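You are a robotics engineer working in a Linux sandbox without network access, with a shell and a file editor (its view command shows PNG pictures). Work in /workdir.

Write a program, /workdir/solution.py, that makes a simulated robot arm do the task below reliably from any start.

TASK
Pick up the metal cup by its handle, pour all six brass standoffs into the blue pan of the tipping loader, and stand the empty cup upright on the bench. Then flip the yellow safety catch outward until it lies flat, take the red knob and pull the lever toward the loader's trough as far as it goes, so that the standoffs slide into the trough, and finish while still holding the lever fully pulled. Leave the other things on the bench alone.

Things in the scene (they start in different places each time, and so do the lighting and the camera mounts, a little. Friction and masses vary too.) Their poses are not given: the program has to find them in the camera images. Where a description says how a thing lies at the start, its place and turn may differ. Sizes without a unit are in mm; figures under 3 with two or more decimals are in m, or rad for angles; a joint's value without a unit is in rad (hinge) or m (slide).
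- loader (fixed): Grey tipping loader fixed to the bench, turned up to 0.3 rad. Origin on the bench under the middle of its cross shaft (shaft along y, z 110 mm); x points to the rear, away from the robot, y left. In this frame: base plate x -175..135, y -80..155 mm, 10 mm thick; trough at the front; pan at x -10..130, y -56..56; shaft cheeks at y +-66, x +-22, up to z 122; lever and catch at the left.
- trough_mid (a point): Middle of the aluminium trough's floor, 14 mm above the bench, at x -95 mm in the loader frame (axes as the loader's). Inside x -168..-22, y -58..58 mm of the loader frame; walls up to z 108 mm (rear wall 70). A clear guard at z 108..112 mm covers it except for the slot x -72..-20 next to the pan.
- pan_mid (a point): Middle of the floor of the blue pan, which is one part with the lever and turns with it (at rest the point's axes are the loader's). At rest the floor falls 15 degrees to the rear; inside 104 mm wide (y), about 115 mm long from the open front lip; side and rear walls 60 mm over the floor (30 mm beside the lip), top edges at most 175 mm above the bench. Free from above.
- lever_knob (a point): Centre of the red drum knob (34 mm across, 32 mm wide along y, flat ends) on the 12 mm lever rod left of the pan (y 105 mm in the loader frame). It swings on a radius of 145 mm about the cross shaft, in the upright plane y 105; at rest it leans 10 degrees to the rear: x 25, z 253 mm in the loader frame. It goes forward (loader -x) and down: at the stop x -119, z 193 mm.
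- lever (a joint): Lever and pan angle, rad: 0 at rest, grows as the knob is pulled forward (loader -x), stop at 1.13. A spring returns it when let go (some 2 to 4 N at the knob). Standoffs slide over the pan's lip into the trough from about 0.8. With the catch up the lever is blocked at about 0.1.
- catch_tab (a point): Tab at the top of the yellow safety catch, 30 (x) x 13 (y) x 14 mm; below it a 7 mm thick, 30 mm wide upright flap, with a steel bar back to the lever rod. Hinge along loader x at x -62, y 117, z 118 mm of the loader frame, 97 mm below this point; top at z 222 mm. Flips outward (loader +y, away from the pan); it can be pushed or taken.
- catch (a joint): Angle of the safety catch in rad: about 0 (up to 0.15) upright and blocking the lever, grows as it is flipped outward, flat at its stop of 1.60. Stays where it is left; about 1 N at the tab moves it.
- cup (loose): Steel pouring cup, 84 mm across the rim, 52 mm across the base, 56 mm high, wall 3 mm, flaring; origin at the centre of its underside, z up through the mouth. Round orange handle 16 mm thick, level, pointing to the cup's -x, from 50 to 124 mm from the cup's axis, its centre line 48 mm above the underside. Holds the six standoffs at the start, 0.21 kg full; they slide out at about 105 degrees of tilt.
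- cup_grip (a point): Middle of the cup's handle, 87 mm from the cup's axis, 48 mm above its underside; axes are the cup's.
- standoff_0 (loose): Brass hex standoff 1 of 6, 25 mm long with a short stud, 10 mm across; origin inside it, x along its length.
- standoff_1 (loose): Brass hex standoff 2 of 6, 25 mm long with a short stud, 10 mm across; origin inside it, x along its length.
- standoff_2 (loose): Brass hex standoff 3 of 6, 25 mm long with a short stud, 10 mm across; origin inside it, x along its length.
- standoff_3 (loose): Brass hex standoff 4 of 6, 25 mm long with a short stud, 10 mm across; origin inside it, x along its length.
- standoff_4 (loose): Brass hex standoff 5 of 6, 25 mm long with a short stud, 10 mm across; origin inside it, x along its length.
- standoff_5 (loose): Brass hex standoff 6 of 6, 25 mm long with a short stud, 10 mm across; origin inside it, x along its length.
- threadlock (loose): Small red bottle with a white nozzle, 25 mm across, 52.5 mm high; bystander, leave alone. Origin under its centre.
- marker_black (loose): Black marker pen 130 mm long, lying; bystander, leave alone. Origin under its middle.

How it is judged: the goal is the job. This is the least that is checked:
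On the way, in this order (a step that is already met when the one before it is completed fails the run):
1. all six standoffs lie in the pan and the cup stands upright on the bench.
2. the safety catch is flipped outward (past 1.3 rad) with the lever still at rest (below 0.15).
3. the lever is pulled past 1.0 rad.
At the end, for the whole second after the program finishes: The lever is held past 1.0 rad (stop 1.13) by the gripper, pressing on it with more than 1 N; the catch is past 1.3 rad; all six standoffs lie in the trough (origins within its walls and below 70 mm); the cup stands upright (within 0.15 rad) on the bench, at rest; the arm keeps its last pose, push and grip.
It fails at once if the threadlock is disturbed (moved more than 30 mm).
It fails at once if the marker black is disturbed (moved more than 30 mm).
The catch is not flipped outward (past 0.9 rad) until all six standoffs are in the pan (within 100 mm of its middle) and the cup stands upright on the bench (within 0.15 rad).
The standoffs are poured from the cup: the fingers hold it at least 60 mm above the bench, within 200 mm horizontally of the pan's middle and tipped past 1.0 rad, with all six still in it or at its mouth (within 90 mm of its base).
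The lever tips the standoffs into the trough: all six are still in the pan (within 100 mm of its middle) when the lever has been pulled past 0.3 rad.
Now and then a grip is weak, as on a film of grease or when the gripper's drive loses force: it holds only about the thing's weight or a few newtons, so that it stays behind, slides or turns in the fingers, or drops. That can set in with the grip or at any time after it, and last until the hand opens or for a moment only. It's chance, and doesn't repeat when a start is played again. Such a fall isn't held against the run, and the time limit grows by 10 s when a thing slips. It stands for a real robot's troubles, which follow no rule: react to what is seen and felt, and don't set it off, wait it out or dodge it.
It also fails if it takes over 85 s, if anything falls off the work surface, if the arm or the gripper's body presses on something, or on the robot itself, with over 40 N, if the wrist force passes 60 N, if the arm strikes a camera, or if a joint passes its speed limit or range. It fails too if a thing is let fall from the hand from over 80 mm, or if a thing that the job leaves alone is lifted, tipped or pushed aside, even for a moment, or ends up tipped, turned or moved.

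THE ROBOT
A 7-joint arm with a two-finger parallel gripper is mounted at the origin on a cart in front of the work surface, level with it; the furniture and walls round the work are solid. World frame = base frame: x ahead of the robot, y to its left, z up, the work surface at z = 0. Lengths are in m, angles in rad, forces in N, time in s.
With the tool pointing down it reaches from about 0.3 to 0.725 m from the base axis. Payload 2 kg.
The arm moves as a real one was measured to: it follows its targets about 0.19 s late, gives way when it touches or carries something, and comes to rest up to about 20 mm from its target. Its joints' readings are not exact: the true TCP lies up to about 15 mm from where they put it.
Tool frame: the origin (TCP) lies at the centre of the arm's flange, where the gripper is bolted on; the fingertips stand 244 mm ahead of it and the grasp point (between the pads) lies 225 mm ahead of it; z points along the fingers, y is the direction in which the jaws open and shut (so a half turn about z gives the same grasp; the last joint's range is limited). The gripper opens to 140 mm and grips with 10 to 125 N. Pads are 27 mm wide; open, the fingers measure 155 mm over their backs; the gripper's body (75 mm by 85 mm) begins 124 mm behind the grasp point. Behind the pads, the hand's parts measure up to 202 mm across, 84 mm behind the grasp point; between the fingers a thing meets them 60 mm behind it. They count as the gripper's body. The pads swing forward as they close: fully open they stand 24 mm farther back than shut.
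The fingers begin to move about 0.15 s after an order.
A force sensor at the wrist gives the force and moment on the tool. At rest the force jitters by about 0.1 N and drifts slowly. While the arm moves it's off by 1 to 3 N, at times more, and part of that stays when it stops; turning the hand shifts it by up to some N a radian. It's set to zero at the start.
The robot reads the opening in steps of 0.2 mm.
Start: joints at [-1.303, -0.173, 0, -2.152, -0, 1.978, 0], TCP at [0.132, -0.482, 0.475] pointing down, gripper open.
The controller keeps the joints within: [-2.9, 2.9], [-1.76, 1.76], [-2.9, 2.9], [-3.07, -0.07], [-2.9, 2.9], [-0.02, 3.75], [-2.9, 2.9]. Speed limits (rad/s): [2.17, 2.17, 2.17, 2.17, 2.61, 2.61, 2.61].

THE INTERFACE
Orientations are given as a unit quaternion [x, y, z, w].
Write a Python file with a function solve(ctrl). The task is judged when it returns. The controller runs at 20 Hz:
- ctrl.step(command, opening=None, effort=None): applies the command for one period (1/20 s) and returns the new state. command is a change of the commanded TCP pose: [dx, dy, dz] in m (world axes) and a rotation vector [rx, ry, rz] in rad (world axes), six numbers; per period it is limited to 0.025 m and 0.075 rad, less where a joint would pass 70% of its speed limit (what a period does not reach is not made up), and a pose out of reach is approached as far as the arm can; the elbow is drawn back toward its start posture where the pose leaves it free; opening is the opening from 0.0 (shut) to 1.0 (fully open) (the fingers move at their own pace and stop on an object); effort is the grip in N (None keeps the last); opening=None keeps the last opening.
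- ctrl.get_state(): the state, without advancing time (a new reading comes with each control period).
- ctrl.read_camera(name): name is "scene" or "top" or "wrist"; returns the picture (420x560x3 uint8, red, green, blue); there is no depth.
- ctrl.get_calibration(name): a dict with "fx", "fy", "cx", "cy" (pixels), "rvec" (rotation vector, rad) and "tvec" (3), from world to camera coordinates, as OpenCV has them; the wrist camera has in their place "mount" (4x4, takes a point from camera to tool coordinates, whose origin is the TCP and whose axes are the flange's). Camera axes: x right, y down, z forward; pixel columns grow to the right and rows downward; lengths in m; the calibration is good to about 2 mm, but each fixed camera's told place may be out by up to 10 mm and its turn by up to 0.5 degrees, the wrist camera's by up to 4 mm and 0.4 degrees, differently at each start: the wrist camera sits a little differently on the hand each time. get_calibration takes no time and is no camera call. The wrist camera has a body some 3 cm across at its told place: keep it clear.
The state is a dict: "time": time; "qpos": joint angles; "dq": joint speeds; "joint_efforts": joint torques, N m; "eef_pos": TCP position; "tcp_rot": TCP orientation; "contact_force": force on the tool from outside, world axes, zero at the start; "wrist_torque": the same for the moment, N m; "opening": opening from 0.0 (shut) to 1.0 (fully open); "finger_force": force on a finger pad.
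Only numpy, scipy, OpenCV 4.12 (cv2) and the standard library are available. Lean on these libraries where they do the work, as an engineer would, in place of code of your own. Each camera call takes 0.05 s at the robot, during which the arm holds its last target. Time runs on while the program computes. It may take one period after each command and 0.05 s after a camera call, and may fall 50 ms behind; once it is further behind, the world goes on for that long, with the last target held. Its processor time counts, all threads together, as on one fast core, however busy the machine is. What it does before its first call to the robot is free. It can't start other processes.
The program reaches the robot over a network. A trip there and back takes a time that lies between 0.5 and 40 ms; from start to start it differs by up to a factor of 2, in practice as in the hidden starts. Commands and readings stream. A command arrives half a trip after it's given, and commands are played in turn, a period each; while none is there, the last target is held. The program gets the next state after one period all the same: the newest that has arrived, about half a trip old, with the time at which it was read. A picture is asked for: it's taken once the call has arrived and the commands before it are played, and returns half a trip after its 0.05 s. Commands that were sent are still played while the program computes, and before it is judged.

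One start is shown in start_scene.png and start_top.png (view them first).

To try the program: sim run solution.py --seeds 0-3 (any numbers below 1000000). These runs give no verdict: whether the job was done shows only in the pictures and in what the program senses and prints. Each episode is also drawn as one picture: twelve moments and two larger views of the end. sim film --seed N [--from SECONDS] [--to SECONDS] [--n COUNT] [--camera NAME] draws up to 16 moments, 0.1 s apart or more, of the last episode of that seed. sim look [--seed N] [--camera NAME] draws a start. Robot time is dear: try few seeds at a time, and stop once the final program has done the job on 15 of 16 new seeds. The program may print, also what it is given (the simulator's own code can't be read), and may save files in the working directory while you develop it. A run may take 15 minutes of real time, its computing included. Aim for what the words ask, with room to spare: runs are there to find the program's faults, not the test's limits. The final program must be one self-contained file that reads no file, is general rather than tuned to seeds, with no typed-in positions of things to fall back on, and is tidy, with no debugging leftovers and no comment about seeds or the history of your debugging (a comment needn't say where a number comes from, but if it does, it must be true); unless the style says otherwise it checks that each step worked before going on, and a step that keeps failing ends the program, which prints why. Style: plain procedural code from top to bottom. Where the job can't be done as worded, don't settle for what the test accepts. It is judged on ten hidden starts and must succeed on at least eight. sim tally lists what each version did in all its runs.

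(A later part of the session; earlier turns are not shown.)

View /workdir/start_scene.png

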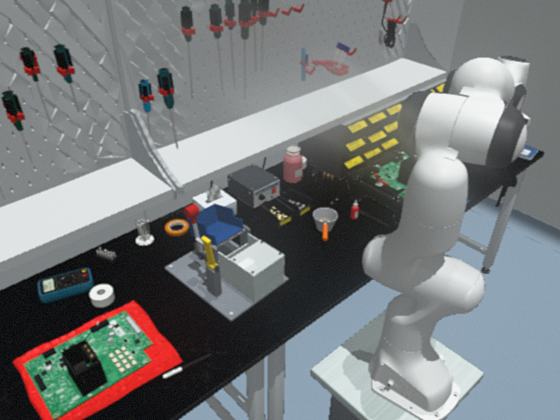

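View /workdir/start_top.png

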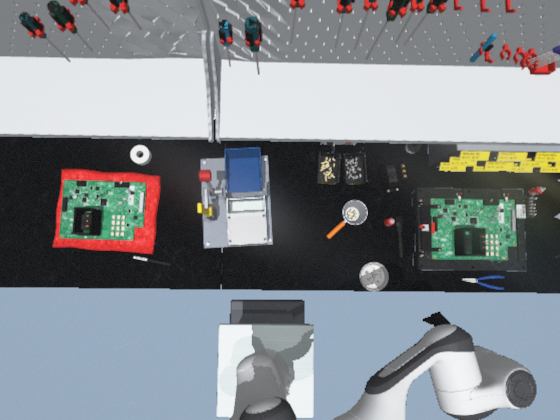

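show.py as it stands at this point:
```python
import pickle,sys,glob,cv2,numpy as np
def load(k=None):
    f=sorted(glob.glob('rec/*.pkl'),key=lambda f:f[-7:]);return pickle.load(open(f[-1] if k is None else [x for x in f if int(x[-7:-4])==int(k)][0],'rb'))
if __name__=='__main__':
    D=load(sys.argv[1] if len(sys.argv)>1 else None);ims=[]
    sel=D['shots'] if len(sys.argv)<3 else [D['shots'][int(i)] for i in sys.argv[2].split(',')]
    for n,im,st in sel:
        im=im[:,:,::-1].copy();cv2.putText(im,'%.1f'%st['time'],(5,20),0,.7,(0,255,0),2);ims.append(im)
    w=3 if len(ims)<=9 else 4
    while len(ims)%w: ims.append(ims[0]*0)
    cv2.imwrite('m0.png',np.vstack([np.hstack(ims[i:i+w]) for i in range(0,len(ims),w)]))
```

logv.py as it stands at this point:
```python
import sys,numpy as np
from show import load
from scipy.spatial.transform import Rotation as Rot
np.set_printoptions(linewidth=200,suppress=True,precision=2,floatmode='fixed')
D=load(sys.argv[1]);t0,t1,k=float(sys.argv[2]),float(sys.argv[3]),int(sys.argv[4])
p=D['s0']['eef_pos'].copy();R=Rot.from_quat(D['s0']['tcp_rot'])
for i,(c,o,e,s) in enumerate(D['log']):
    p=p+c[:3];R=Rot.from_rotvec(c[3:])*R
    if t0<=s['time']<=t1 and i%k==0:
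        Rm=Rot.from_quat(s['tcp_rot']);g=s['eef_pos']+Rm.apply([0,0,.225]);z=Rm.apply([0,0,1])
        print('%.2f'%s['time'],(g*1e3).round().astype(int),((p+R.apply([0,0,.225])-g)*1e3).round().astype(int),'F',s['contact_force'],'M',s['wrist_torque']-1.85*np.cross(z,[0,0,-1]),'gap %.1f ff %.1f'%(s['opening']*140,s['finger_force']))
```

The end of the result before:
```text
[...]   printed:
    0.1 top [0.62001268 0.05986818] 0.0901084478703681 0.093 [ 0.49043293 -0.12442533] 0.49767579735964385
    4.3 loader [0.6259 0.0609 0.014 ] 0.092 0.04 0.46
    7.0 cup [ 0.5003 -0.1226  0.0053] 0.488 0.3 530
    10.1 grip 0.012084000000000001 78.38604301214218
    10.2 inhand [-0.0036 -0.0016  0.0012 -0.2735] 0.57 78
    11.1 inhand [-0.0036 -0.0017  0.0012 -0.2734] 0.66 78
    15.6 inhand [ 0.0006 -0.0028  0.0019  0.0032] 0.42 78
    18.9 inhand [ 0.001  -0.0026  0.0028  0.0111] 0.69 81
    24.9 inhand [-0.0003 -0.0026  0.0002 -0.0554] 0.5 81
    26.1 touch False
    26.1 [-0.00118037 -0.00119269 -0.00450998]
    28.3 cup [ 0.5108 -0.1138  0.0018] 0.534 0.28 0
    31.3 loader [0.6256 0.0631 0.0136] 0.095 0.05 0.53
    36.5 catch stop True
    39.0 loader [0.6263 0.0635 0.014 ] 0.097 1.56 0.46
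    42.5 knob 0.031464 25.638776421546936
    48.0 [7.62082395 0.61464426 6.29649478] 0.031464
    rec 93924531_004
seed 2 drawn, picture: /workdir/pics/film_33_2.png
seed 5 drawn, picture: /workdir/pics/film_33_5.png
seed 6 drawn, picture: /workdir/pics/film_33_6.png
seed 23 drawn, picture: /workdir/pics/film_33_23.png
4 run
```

```bash
cd /workdir; for k in 1 2 3 4; do python3 show.py $k 1,2,3,5,6,7,9,10,12 2>/dev/null || python3 show.py $k; cp m0.png r$k.png; done
```

View /workdir/r1.png

View /workdir/r2.png

View /workdir/r3.png

View /workdir/r4.png

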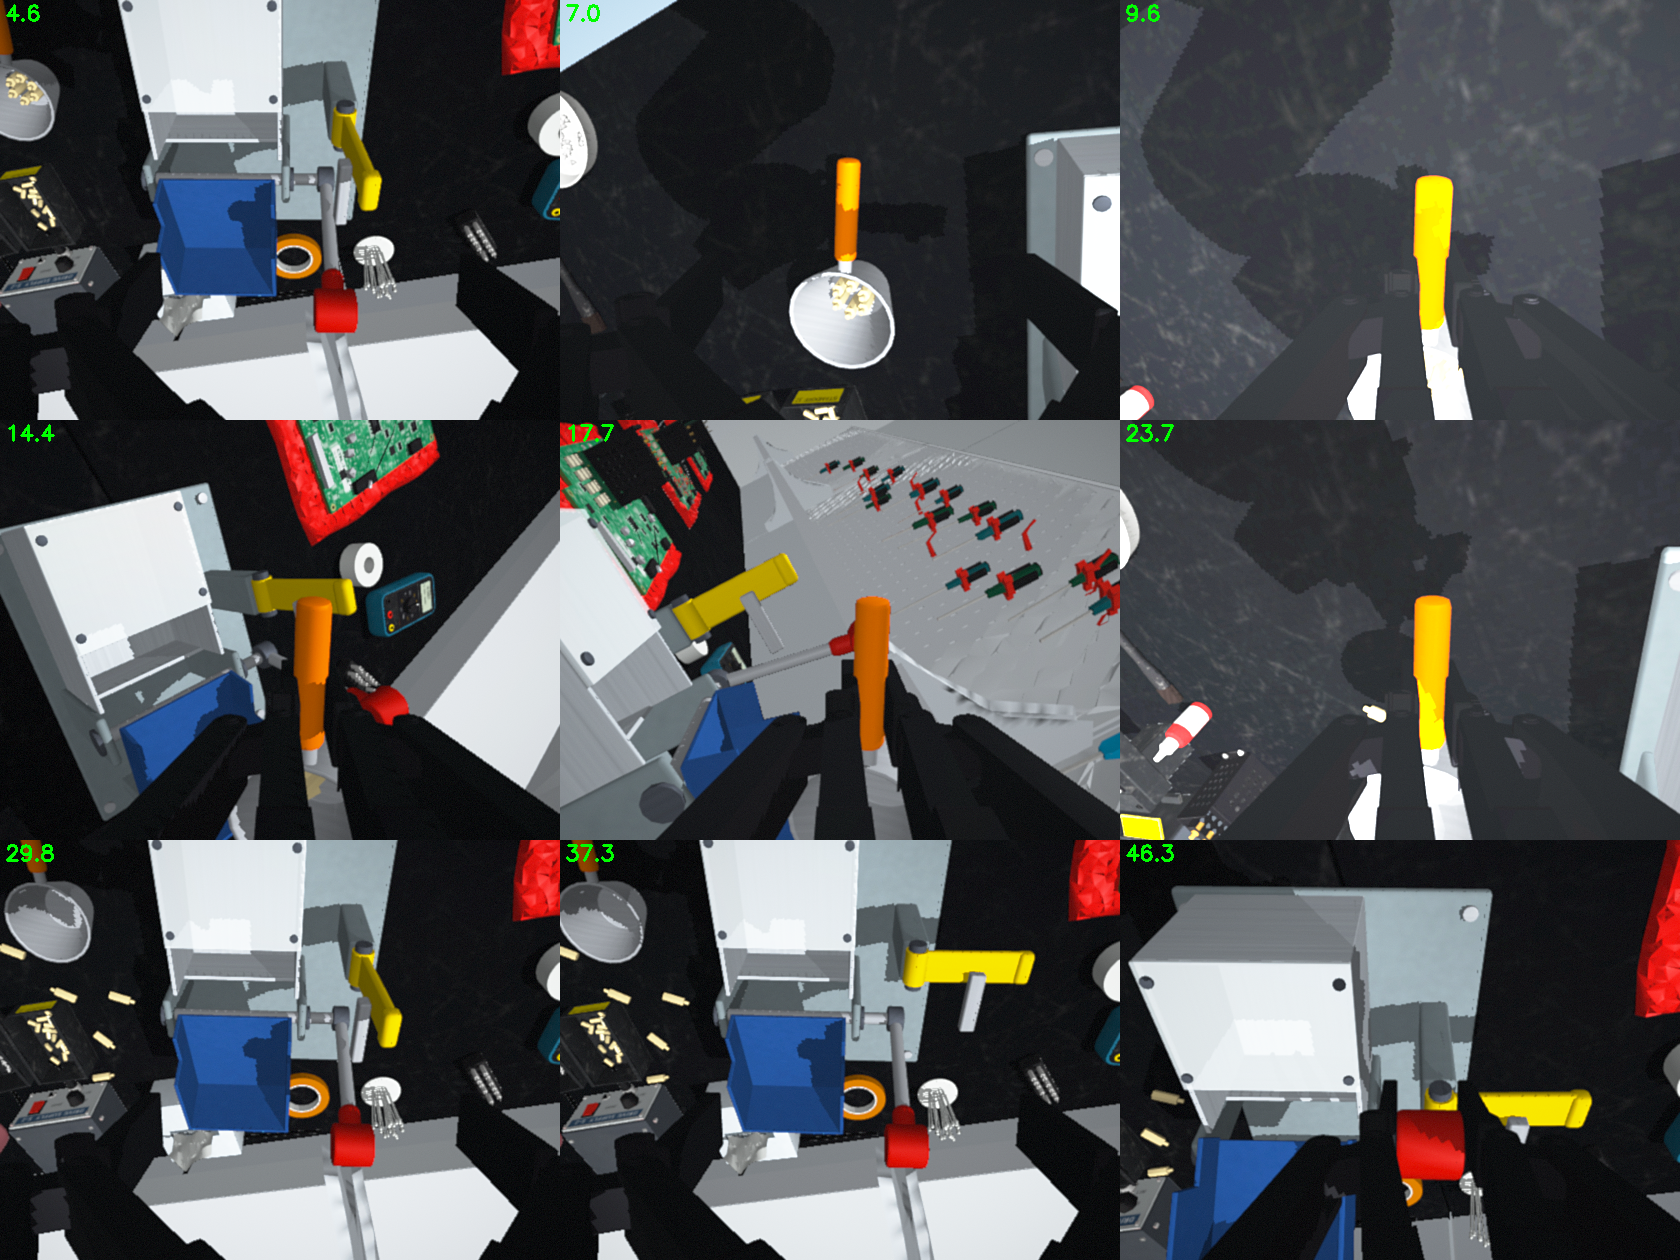

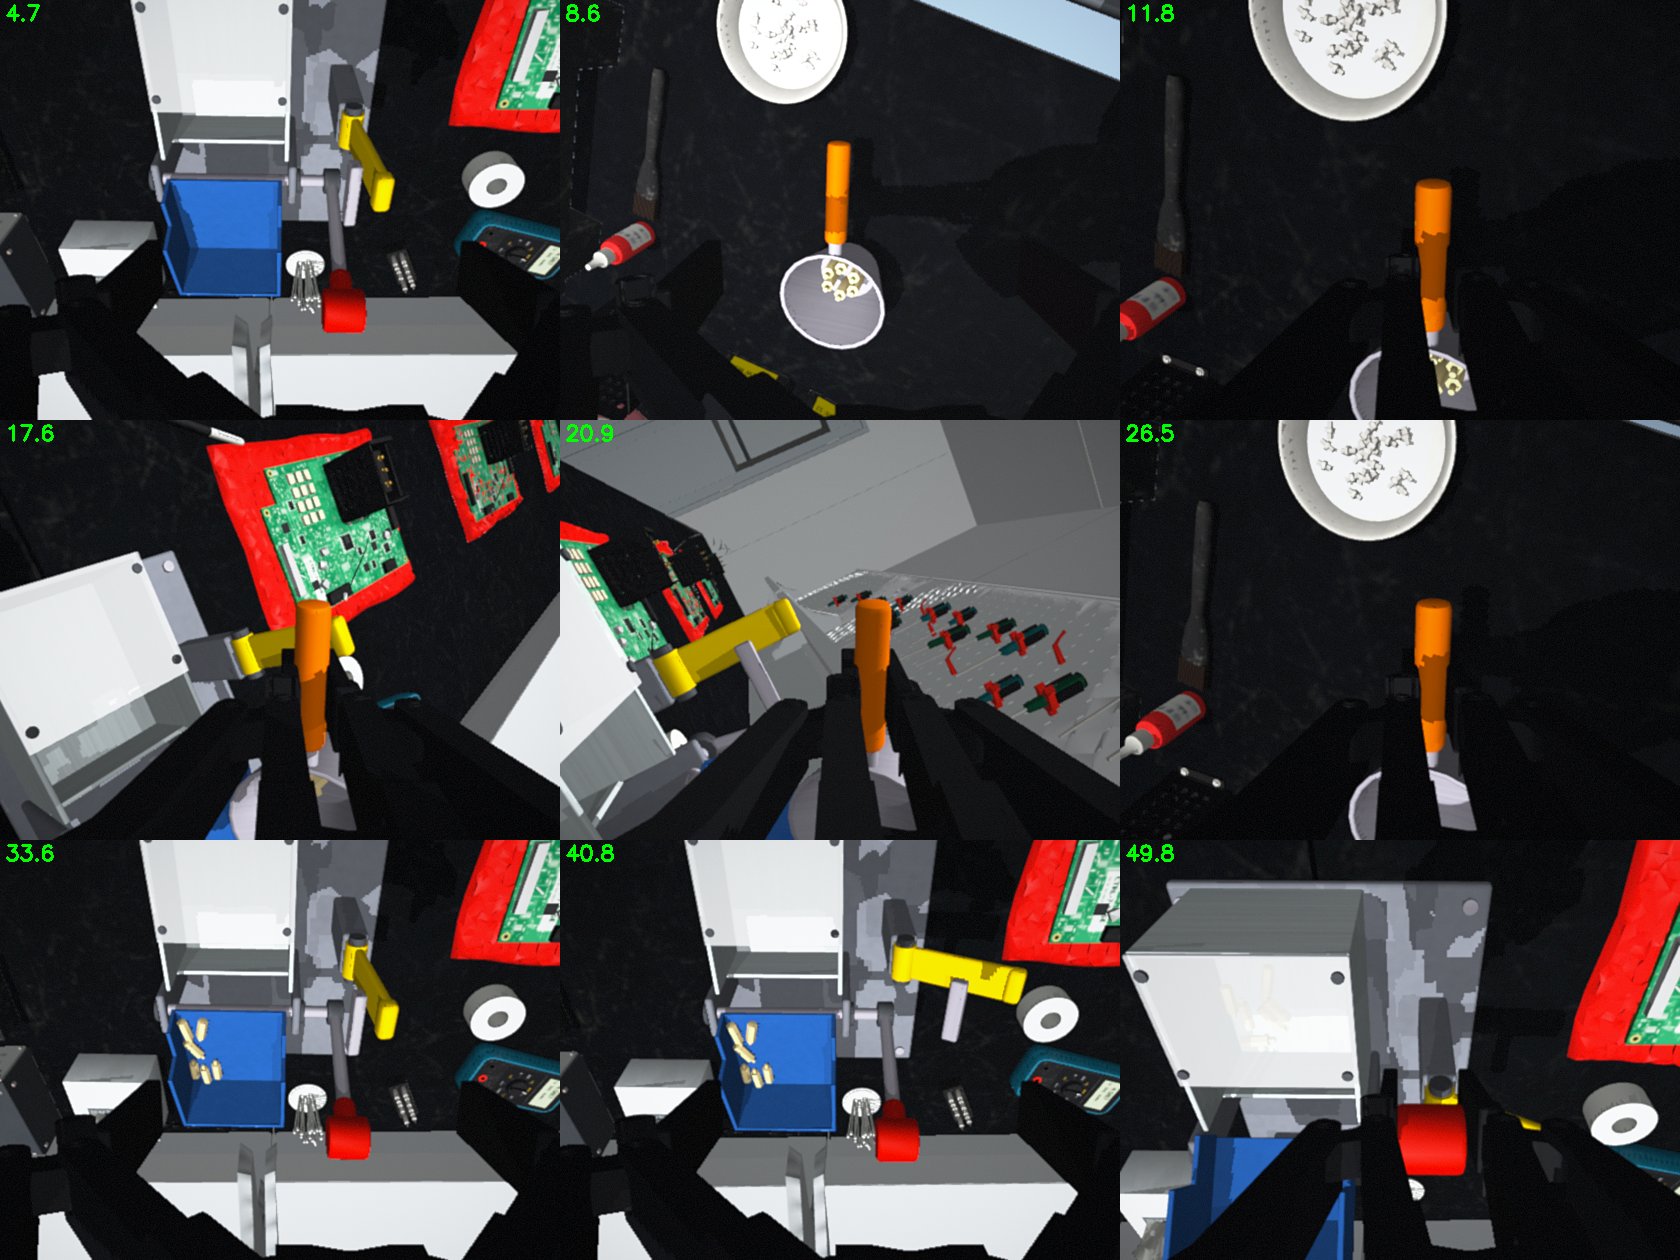

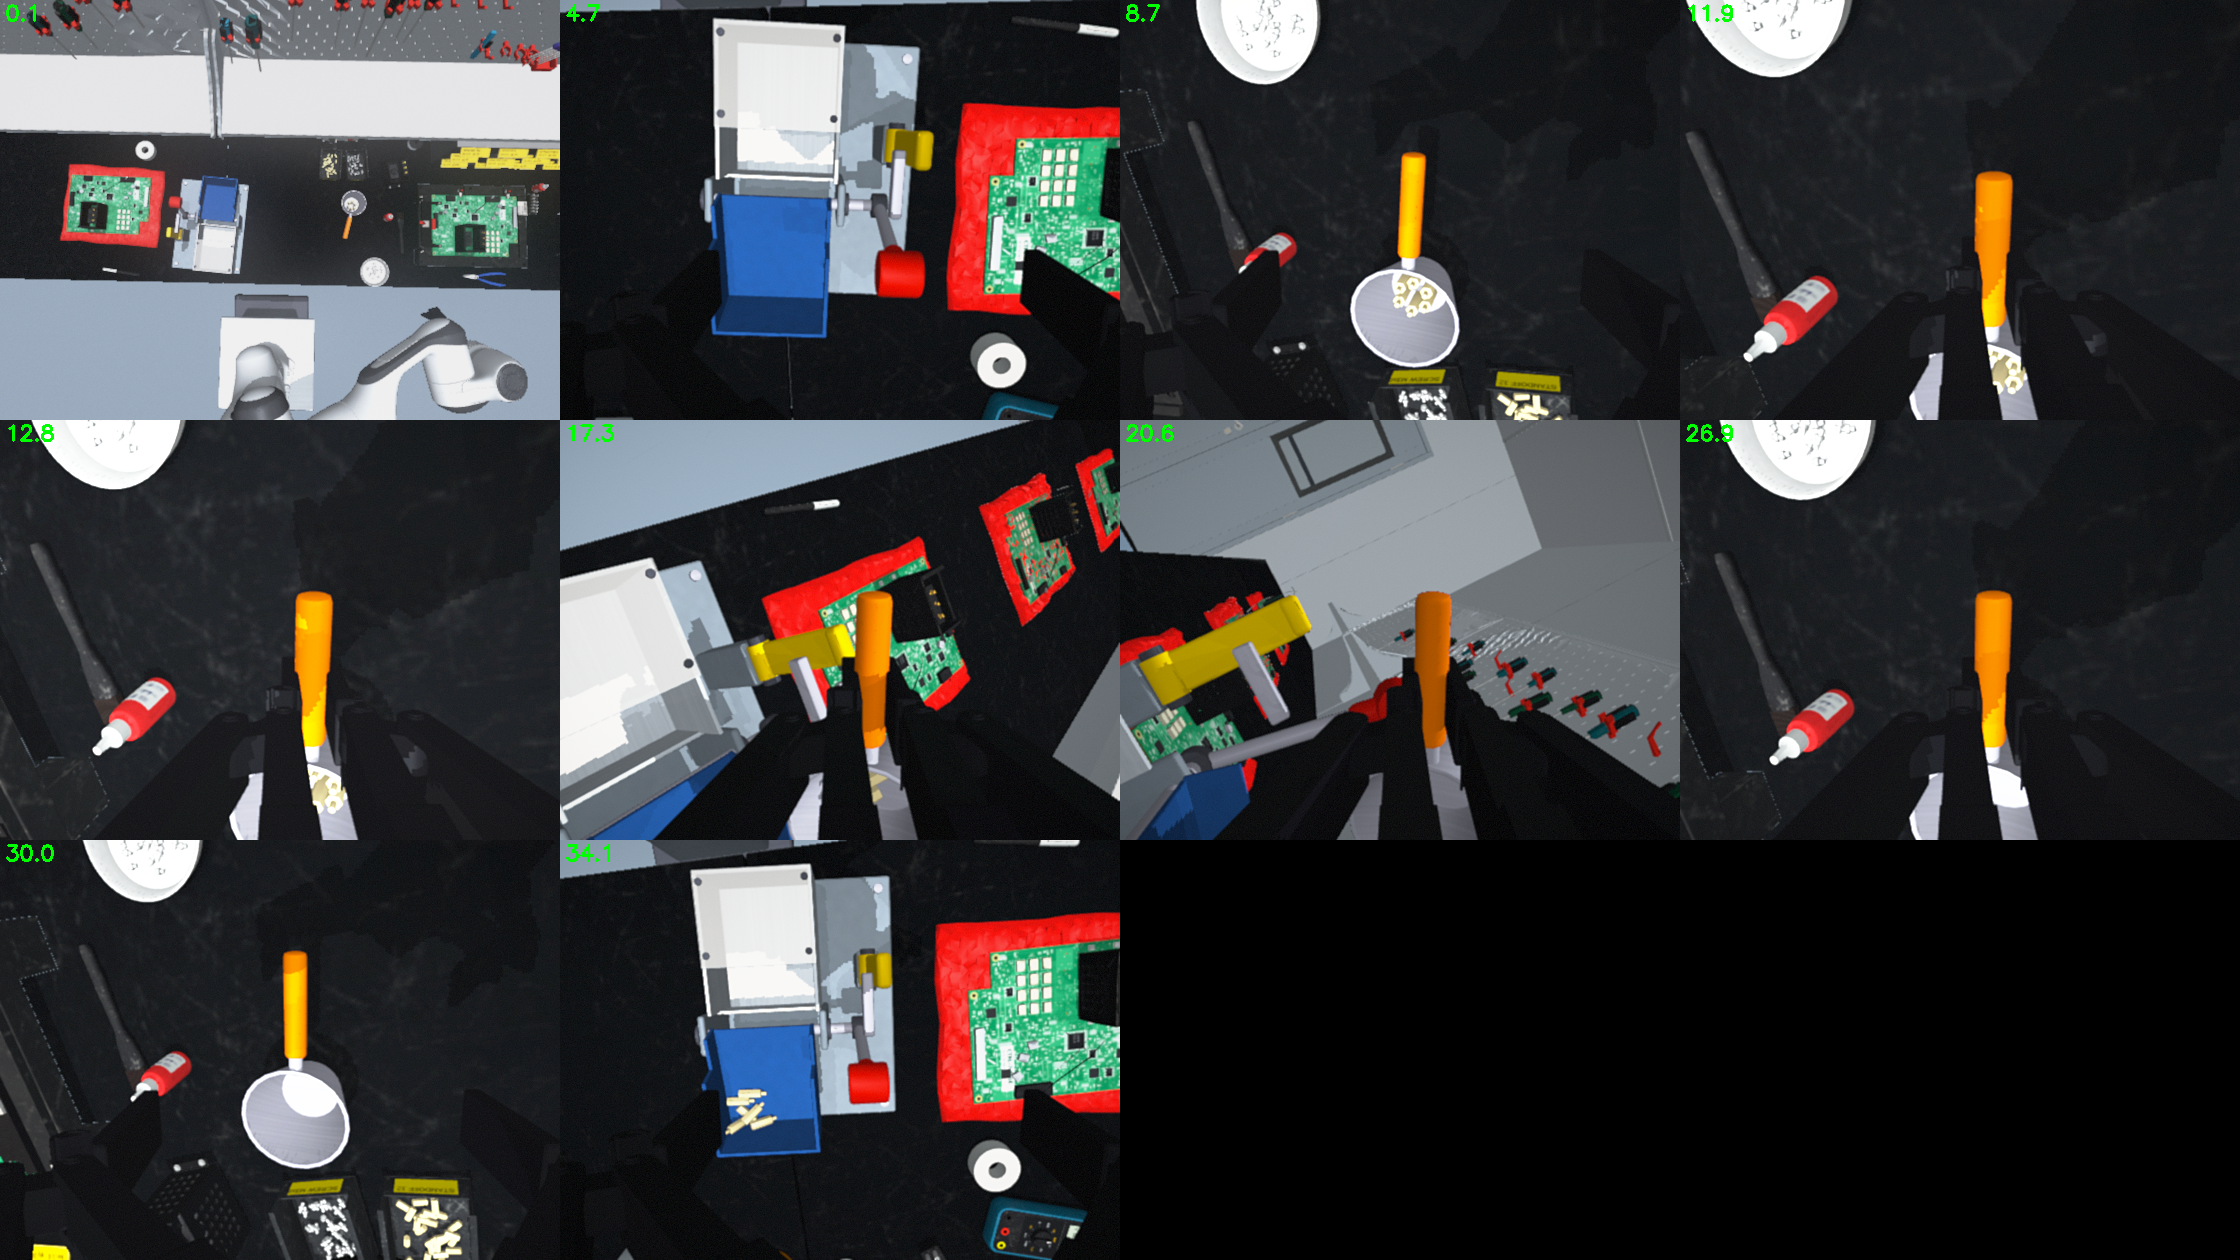

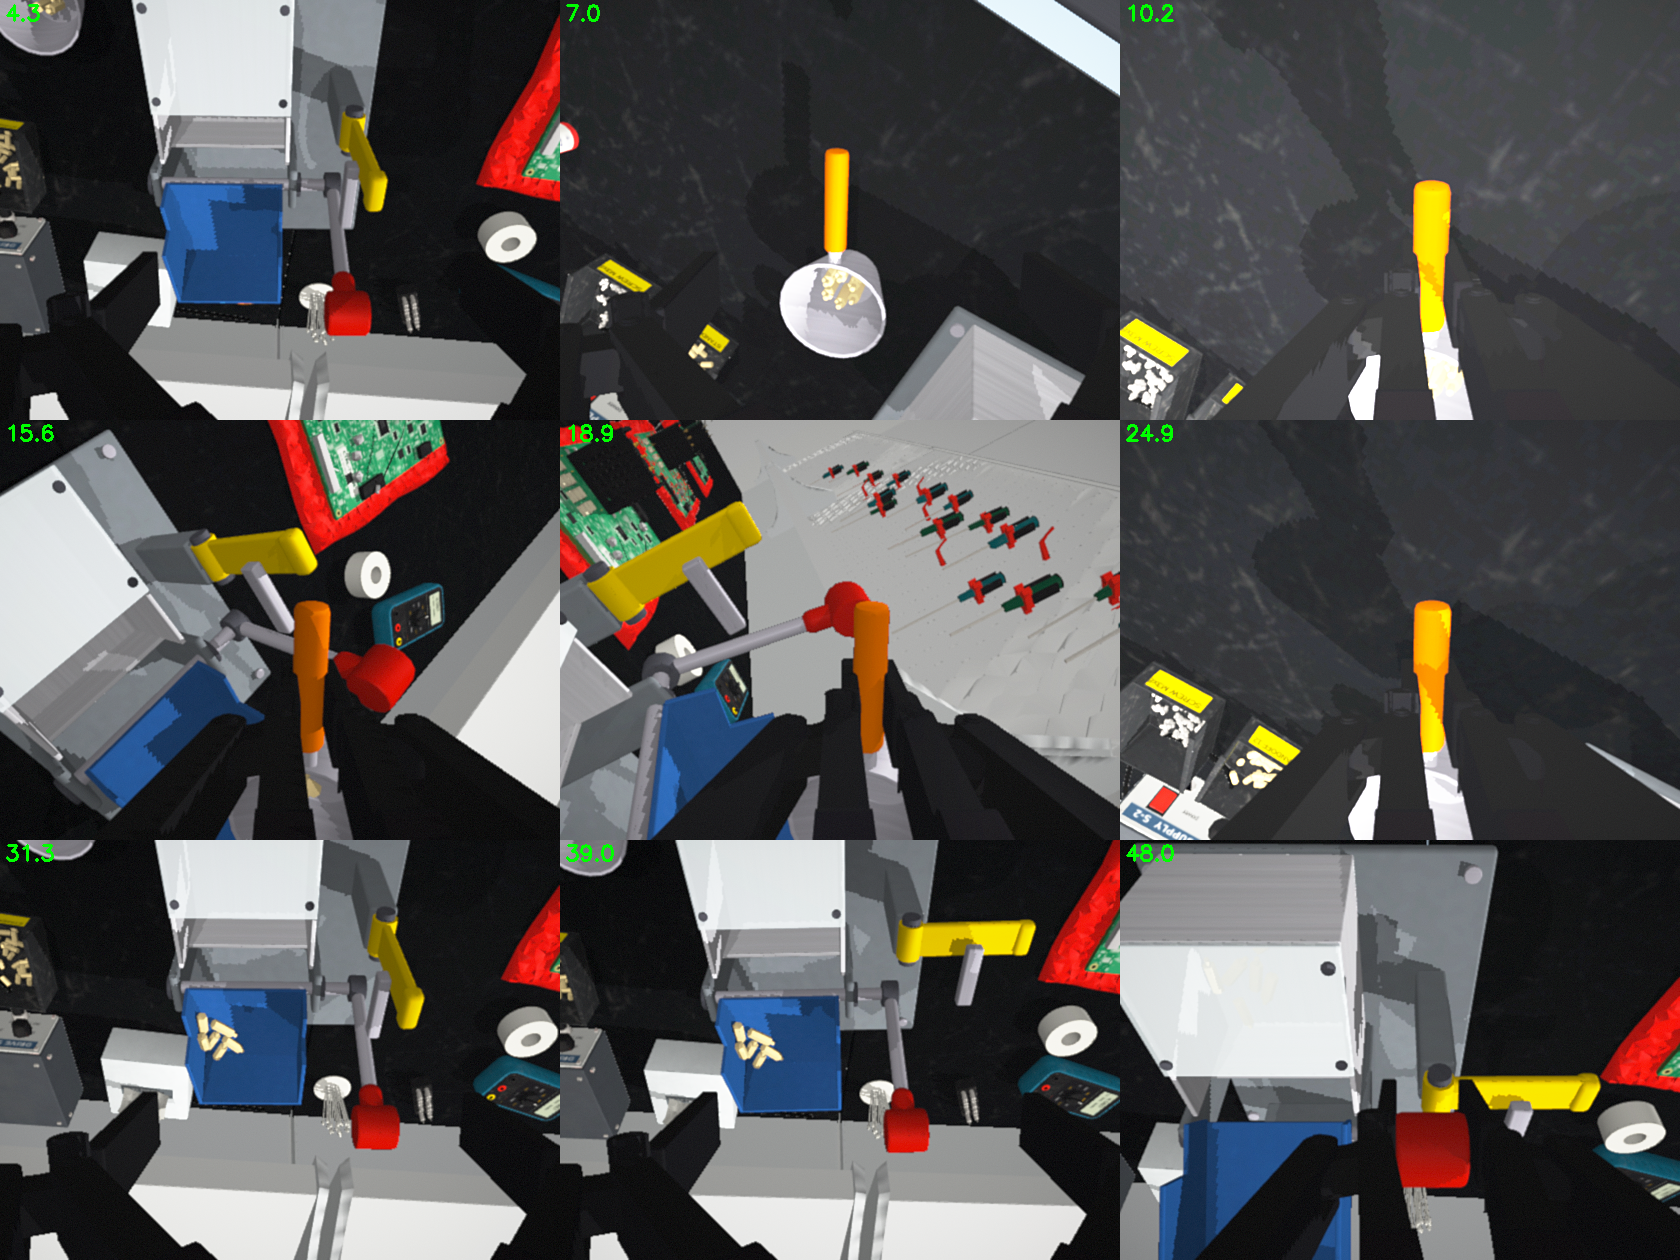

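```bash
cd /workdir; python3 logv.py 2 34.6 39.5 3; echo; python3 logv.py 2 44 50 5; echo; python3 logv.py 4 33 38 4; sim film --seed 5 --from 35.5 --to 39.8 --n 12 --camera wrist
```

```text
34.61 [607 226 279] [-6 -1 -7] F [-0.19 -1.28 -0.67] M [-0.14  0.01  0.05] gap 0.0 ff 0.0
34.76 [604 228 273] [ -2  -3 -19] F [-0.53 -1.20  0.83] M [-0.11  0.05  0.04] gap 0.0 ff 0.0
34.91 [601 228 261] [  0  -4 -22] F [-0.53 -1.04  0.60] M [-0.11  0.04  0.04] gap 0.0 ff 0.0
35.06 [600 226 245] [  1  -2 -12] F [-1.29 -0.98 -0.47] M [-0.14  0.07  0.05] gap 0.0 ff 0.0
35.21 [599 224 233] [ 2  0 -1] F [-0.64 -1.41 -1.09] M [-0.16  0.05  0.05] gap 0.0 ff 0.0
35.36 [599 223 230] [2 1 5] F [-0.65 -1.21 -0.27] M [-0.15  0.05  0.05] gap 0.0 ff 0.0
35.51 [599 223 230] [1 2 6] F [-0.60 -1.00  0.08] M [-0.11  0.04  0.05] gap 0.0 ff 0.0
35.66 [599 224 229] [1 4 8] F [-0.76 -1.16  0.01] M [-0.14  0.04  0.05] gap 0.0 ff 0.0
35.81 [598 225 229] [2 8 9] F [-0.60 -1.36  0.05] M [-0.15  0.05  0.05] gap 0.0 ff 0.0
35.96 [598 228 230] [ 3 12 10] F [-0.45 -1.39 -0.18] M [-0.16  0.02  0.04] gap 0.0 ff 0.0
36.11 [597 235 233] [ 4 14  6] F [-0.24 -1.93 -0.51] M [-0.44  0.01  0.01] gap -0.0 ff 0.3
36.26 [596 242 234] [ 6 17  1] F [-0.46 -1.81 -0.11] M [-0.38 -0.02  0.01] gap -0.0 ff 0.3
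36.41 [596 251 234] [ 8 20 -3] F [-0.03 -2.55 -0.07] M [-0.42 -0.07  0.03] gap -0.0 ff 0.3
36.56 [596 262 231] [ 9 20 -5] F [-0.26 -2.37  0.11] M [-0.41 -0.13  0.04] gap -0.0 ff 0.3
36.71 [596 274 225] [10 18 -7] F [-0.54 -2.30  0.14] M [-0.36 -0.13  0.03] gap -0.0 ff 0.3
36.86 [597 285 219] [12 18 -8] F [-0.53 -2.32 -0.30] M [-0.40 -0.11  0.04] gap -0.0 ff 0.3
37.01 [597 295 211] [ 12  17 -10] F [-0.54 -1.92  0.13] M [-0.43  0.01  0.04] gap -0.0 ff 0.4
37.16 [598 303 201] [ 13  16 -10] F [-0.81 -2.28 -0.31] M [-0.50  0.10  0.03] gap -0.0 ff 0.5
37.31 [598 310 191] [14 15 -9] F [-1.58 -2.75  0.35] M [-0.63  0.21  0.03] gap -0.0 ff 0.7
37.46 [599 316 180] [14 14 -8] F [-1.69 -3.38 -0.01] M [-0.80  0.31  0.02] gap -0.0 ff 0.9
37.61 [599 320 170] [15 15 -7] F [-2.13 -3.51  0.09] M [-0.94  0.43  0.01] gap -0.0 ff 1.1
37.76 [599 322 161] [16 15 -5] F [-2.37 -4.02  0.36] M [-1.15  0.56 -0.00] gap -0.0 ff 1.5
37.91 [600 323 154] [17 17 -2] F [-2.71 -4.73  0.44] M [-1.36  0.72 -0.00] gap -0.0 ff 1.8
38.06 [601 323 149] [17 19 -1] F [-5.03 -6.00  4.53] M [-2.03  1.56 -0.08] gap -0.0 ff 3.4
38.21 [601 323 149] [18 22 -6] F [-5.34 -7.26  5.05] M [-2.26  1.62 -0.10] gap -0.0 ff 3.7
38.36 [601 324 149] [18 22 -5] F [-5.76 -8.21  6.21] M [-2.65  1.73 -0.13] gap -0.0 ff 4.3
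38.51 [602 323 148] [17 22 -5] F [-5.98 -7.38  7.10] M [-2.26  1.82 -0.17] gap -0.0 ff 4.9
38.66 [602 324 148] [16 23 -5] F [-8.23 -8.82  8.64] M [-2.84  2.41 -0.21] gap -0.0 ff 6.1
38.81 [602 324 148] [16 23 21] F [-7.78 -8.88  5.70] M [-2.85  2.29 -0.21] gap -0.0 ff 5.5
38.96 [602 324 152] [16 23 62] F [-6.06 -7.28 -3.43] M [-2.36  1.81 -0.17] gap -0.0 ff 3.4
39.11 [602 320 174] [16 26 88] F [ -6.48 -12.58  -5.66] M [-3.96  2.02 -0.23] gap -0.0 ff 5.8
39.26 [611 316 215] [ 7 31 82] F [ 1.38 -2.91 -1.47] M [-0.23 -0.12  0.02] gap -0.0 ff 0.0
39.41 [623 338 275] [-7  7 32] F [-0.67 -0.66  2.56] M [-0.01 -0.09  0.08] gap -0.0 ff 0.0

44.09 [684 225 264] [-1 -3  5] F [-2.30 -1.38 -0.12] M [0.15 0.42 0.01] gap 31.0 ff 27.3
44.34 [684 225 264] [-2 -3  5] F [-2.36 -1.51 -0.12] M [0.14 0.43 0.03] gap 31.0 ff 27.3
44.59 [684 225 264] [-5 -2  6] F [-2.32 -1.31 -0.17] M [0.15 0.41 0.02] gap 31.0 ff 27.3
44.84 [683 225 264] [-11  -2   6] F [ 1.01 -1.79 -1.40] M [-0.16 -0.36 -0.10] gap 31.0 ff 27.1
45.09 [682 225 264] [-19  -2   7] F [ 2.68 -0.40 -2.84] M [-0.05 -0.95 -0.04] gap 31.0 ff 27.0
45.34 [677 225 265] [-26  -1   6] F [ 3.47 -0.89 -3.20] M [ 0.05 -1.16  0.00] gap 31.0 ff 26.8
45.59 [666 226 265] [-28  -1   5] F [ 4.04 -0.76 -3.32] M [ 0.08 -1.24 -0.00] gap 31.0 ff 26.6
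45.84 [652 226 265] [-30  -1   2] F [ 4.49 -0.88 -1.99] M [ 0.08 -1.34  0.00] gap 31.0 ff 26.5
46.09 [638 227 263] [-31  -1  -1] F [ 3.96 -0.79 -1.77] M [ 0.03 -1.43  0.01] gap 31.0 ff 26.3
46.34 [622 228 259] [-32  -1  -4] F [ 4.42 -1.70 -1.35] M [-0.02 -1.58 -0.01] gap 31.0 ff 26.2
46.59 [607 228 254] [-31  -1  -8] F [ 4.37 -1.61 -0.26] M [-0.07 -1.67 -0.03] gap 31.0 ff 26.1
46.84 [592 229 247] [-30  -1 -12] F [ 3.82 -1.70  0.80] M [-0.14 -1.72 -0.07] gap 31.0 ff 26.2
47.09 [577 230 239] [-27  -1 -15] F [ 2.98 -2.37  1.85] M [-0.25 -1.73 -0.10] gap 31.0 ff 26.3
47.34 [564 231 229] [-24  -1 -17] F [ 1.97 -2.41  2.82] M [-0.34 -1.62 -0.15] gap 31.0 ff 26.5
47.59 [552 231 218] [-20  -1 -18] F [ 0.07 -2.78  3.23] M [-0.29 -1.03 -0.20] gap 31.0 ff 26.8
47.84 [541 232 205] [-16  -1 -15] F [-0.07 -1.90  3.33] M [-0.23 -1.09 -0.15] gap 31.0 ff 27.2
48.09 [534 232 196] [-15  -2 -14] F [ 0.73 -2.47  3.76] M [-0.33 -1.30 -0.15] gap 31.2 ff 27.5
48.34 [531 233 191] [-16  -2 -15] F [ 2.49 -2.65  4.51] M [-0.38 -1.90 -0.11] gap 31.2 ff 27.5
48.59 [530 233 190] [-18  -1 -18] F [ 2.30 -3.04  6.67] M [-0.54 -2.06 -0.16] gap 31.2 ff 27.7
48.84 [530 233 190] [-18  -1 -18] F [ 2.77 -2.91  7.22] M [-0.56 -2.18 -0.16] gap 31.2 ff 27.7
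49.09 [530 233 190] [-18  -1 -18] F [ 2.83 -2.77  6.91] M [-0.56 -2.17 -0.15] gap 31.2 ff 27.7
49.34 [530 233 190] [-18  -1 -18] F [ 2.78 -2.79  7.06] M [-0.56 -2.15 -0.15] gap 31.2 ff 27.7
49.59 [530 233 190] [-18  -1 -18] F [ 2.69 -2.92  6.96] M [-0.56 -2.15 -0.15] gap 31.2 ff 27.6

33.02 [554 148 216] [-27  26  61] F [-2.20  1.48  0.49] M [-0.10 -0.01  0.07] gap 0.0 ff 0.0
33.22 [554 150 217] [-27  23  60] F [-1.97  1.68  0.09] M [-0.08  0.02  0.07] gap 0.0 ff 0.0
33.42 [554 149 217] [-28  23  60] F [-2.07  1.74  0.03] M [-0.09  0.02  0.06] gap 0.0 ff 0.0
33.62 [554 148 217] [-29  24  59] F [-2.13  1.61  0.19] M [-0.10  0.02  0.06] gap 0.0 ff 0.0
33.82 [554 149 217] [-30  23  59] F [-1.93  1.54 -0.10] M [-0.09  0.02  0.07] gap 0.0 ff 0.0
34.02 [554 150 218] [-30  22  59] F [-2.15  1.60 -0.08] M [-0.09  0.02  0.06] gap 0.0 ff 0.0
34.22 [554 149 218] [-31  24  59] F [-2.13  1.47 -0.10] M [-0.10  0.01  0.06] gap 0.0 ff 0.0
34.42 [554 150 218] [-32  28  59] F [-1.90  1.37 -0.02] M [-0.12  0.01  0.06] gap 0.0 ff 0.0
34.62 [553 155 218] [-32  32  58] F [-2.36  1.22  0.11] M [-0.10  0.01  0.08] gap 0.0 ff 0.0
34.82 [551 163 218] [-30  37  57] F [-1.60  1.02  0.82] M [-0.25 -0.18  0.03] gap -0.0 ff 0.4
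35.02 [548 173 218] [-28  43  53] F [-1.37  0.56 -0.27] M [-0.38 -0.15 -0.00] gap -0.0 ff 0.4
35.22 [544 185 217] [-24  47  47] F [-1.83  0.27  0.58] M [-0.36 -0.14  0.02] gap -0.0 ff 0.4
35.42 [542 200 210] [-22  49  44] F [-2.12  1.33 -0.01] M [-0.31 -0.17  0.03] gap -0.0 ff 0.3
35.62 [540 216 200] [-21  48  43] F [-2.51  1.37 -0.51] M [-0.35  0.01  0.02] gap -0.0 ff 0.3
35.82 [540 230 188] [-20  45  42] F [-1.65  0.78  0.53] M [-0.27  0.05  0.03] gap -0.0 ff 0.3
36.02 [540 242 176] [-20  41  41] F [-2.47  1.12  0.08] M [-0.22 -0.00  0.04] gap -0.0 ff 0.2
36.22 [540 252 162] [-20  36  42] F [-2.36  0.84  0.21] M [-0.33 -0.03  0.03] gap -0.0 ff 0.6
36.42 [541 254 149] [-20  37  45] F [-2.38 -0.72  0.87] M [-0.80  0.15 -0.06] gap -0.0 ff 1.3
36.62 [541 255 149] [-20  37  44] F [-9.14 -3.92  9.07] M [-2.00  1.87 -0.24] gap -0.0 ff 5.9
36.82 [541 255 149] [-20  37  44] F [-9.54 -3.83  9.95] M [-1.99  1.92 -0.25] gap -0.0 ff 6.3
37.02 [541 255 149] [-20  38  57] F [-9.35 -4.51 10.44] M [-2.15  1.83 -0.28] gap -0.0 ff 6.5
37.22 [542 255 151] [-21  36 109] F [-4.59 -2.09 -2.20] M [-1.30  0.80 -0.13] gap -0.0 ff 1.6
37.42 [553 262 184] [-32  29 135] F [-1.06  1.43 -2.33] M [-0.03  0.02  0.08] gap -0.0 ff 0.0
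37.62 [557 266 252] [-38  24  97] F [-2.91  2.39  0.79] M [-0.02 -0.06  0.08] gap -0.0 ff 0.0
37.82 [554 265 294] [-41   2  63] F [-2.25  2.14  2.08] M [ 0.00 -0.05  0.09] gap 4.1 ff 0.0
picture: /workdir/pics/part_0_5.png
```

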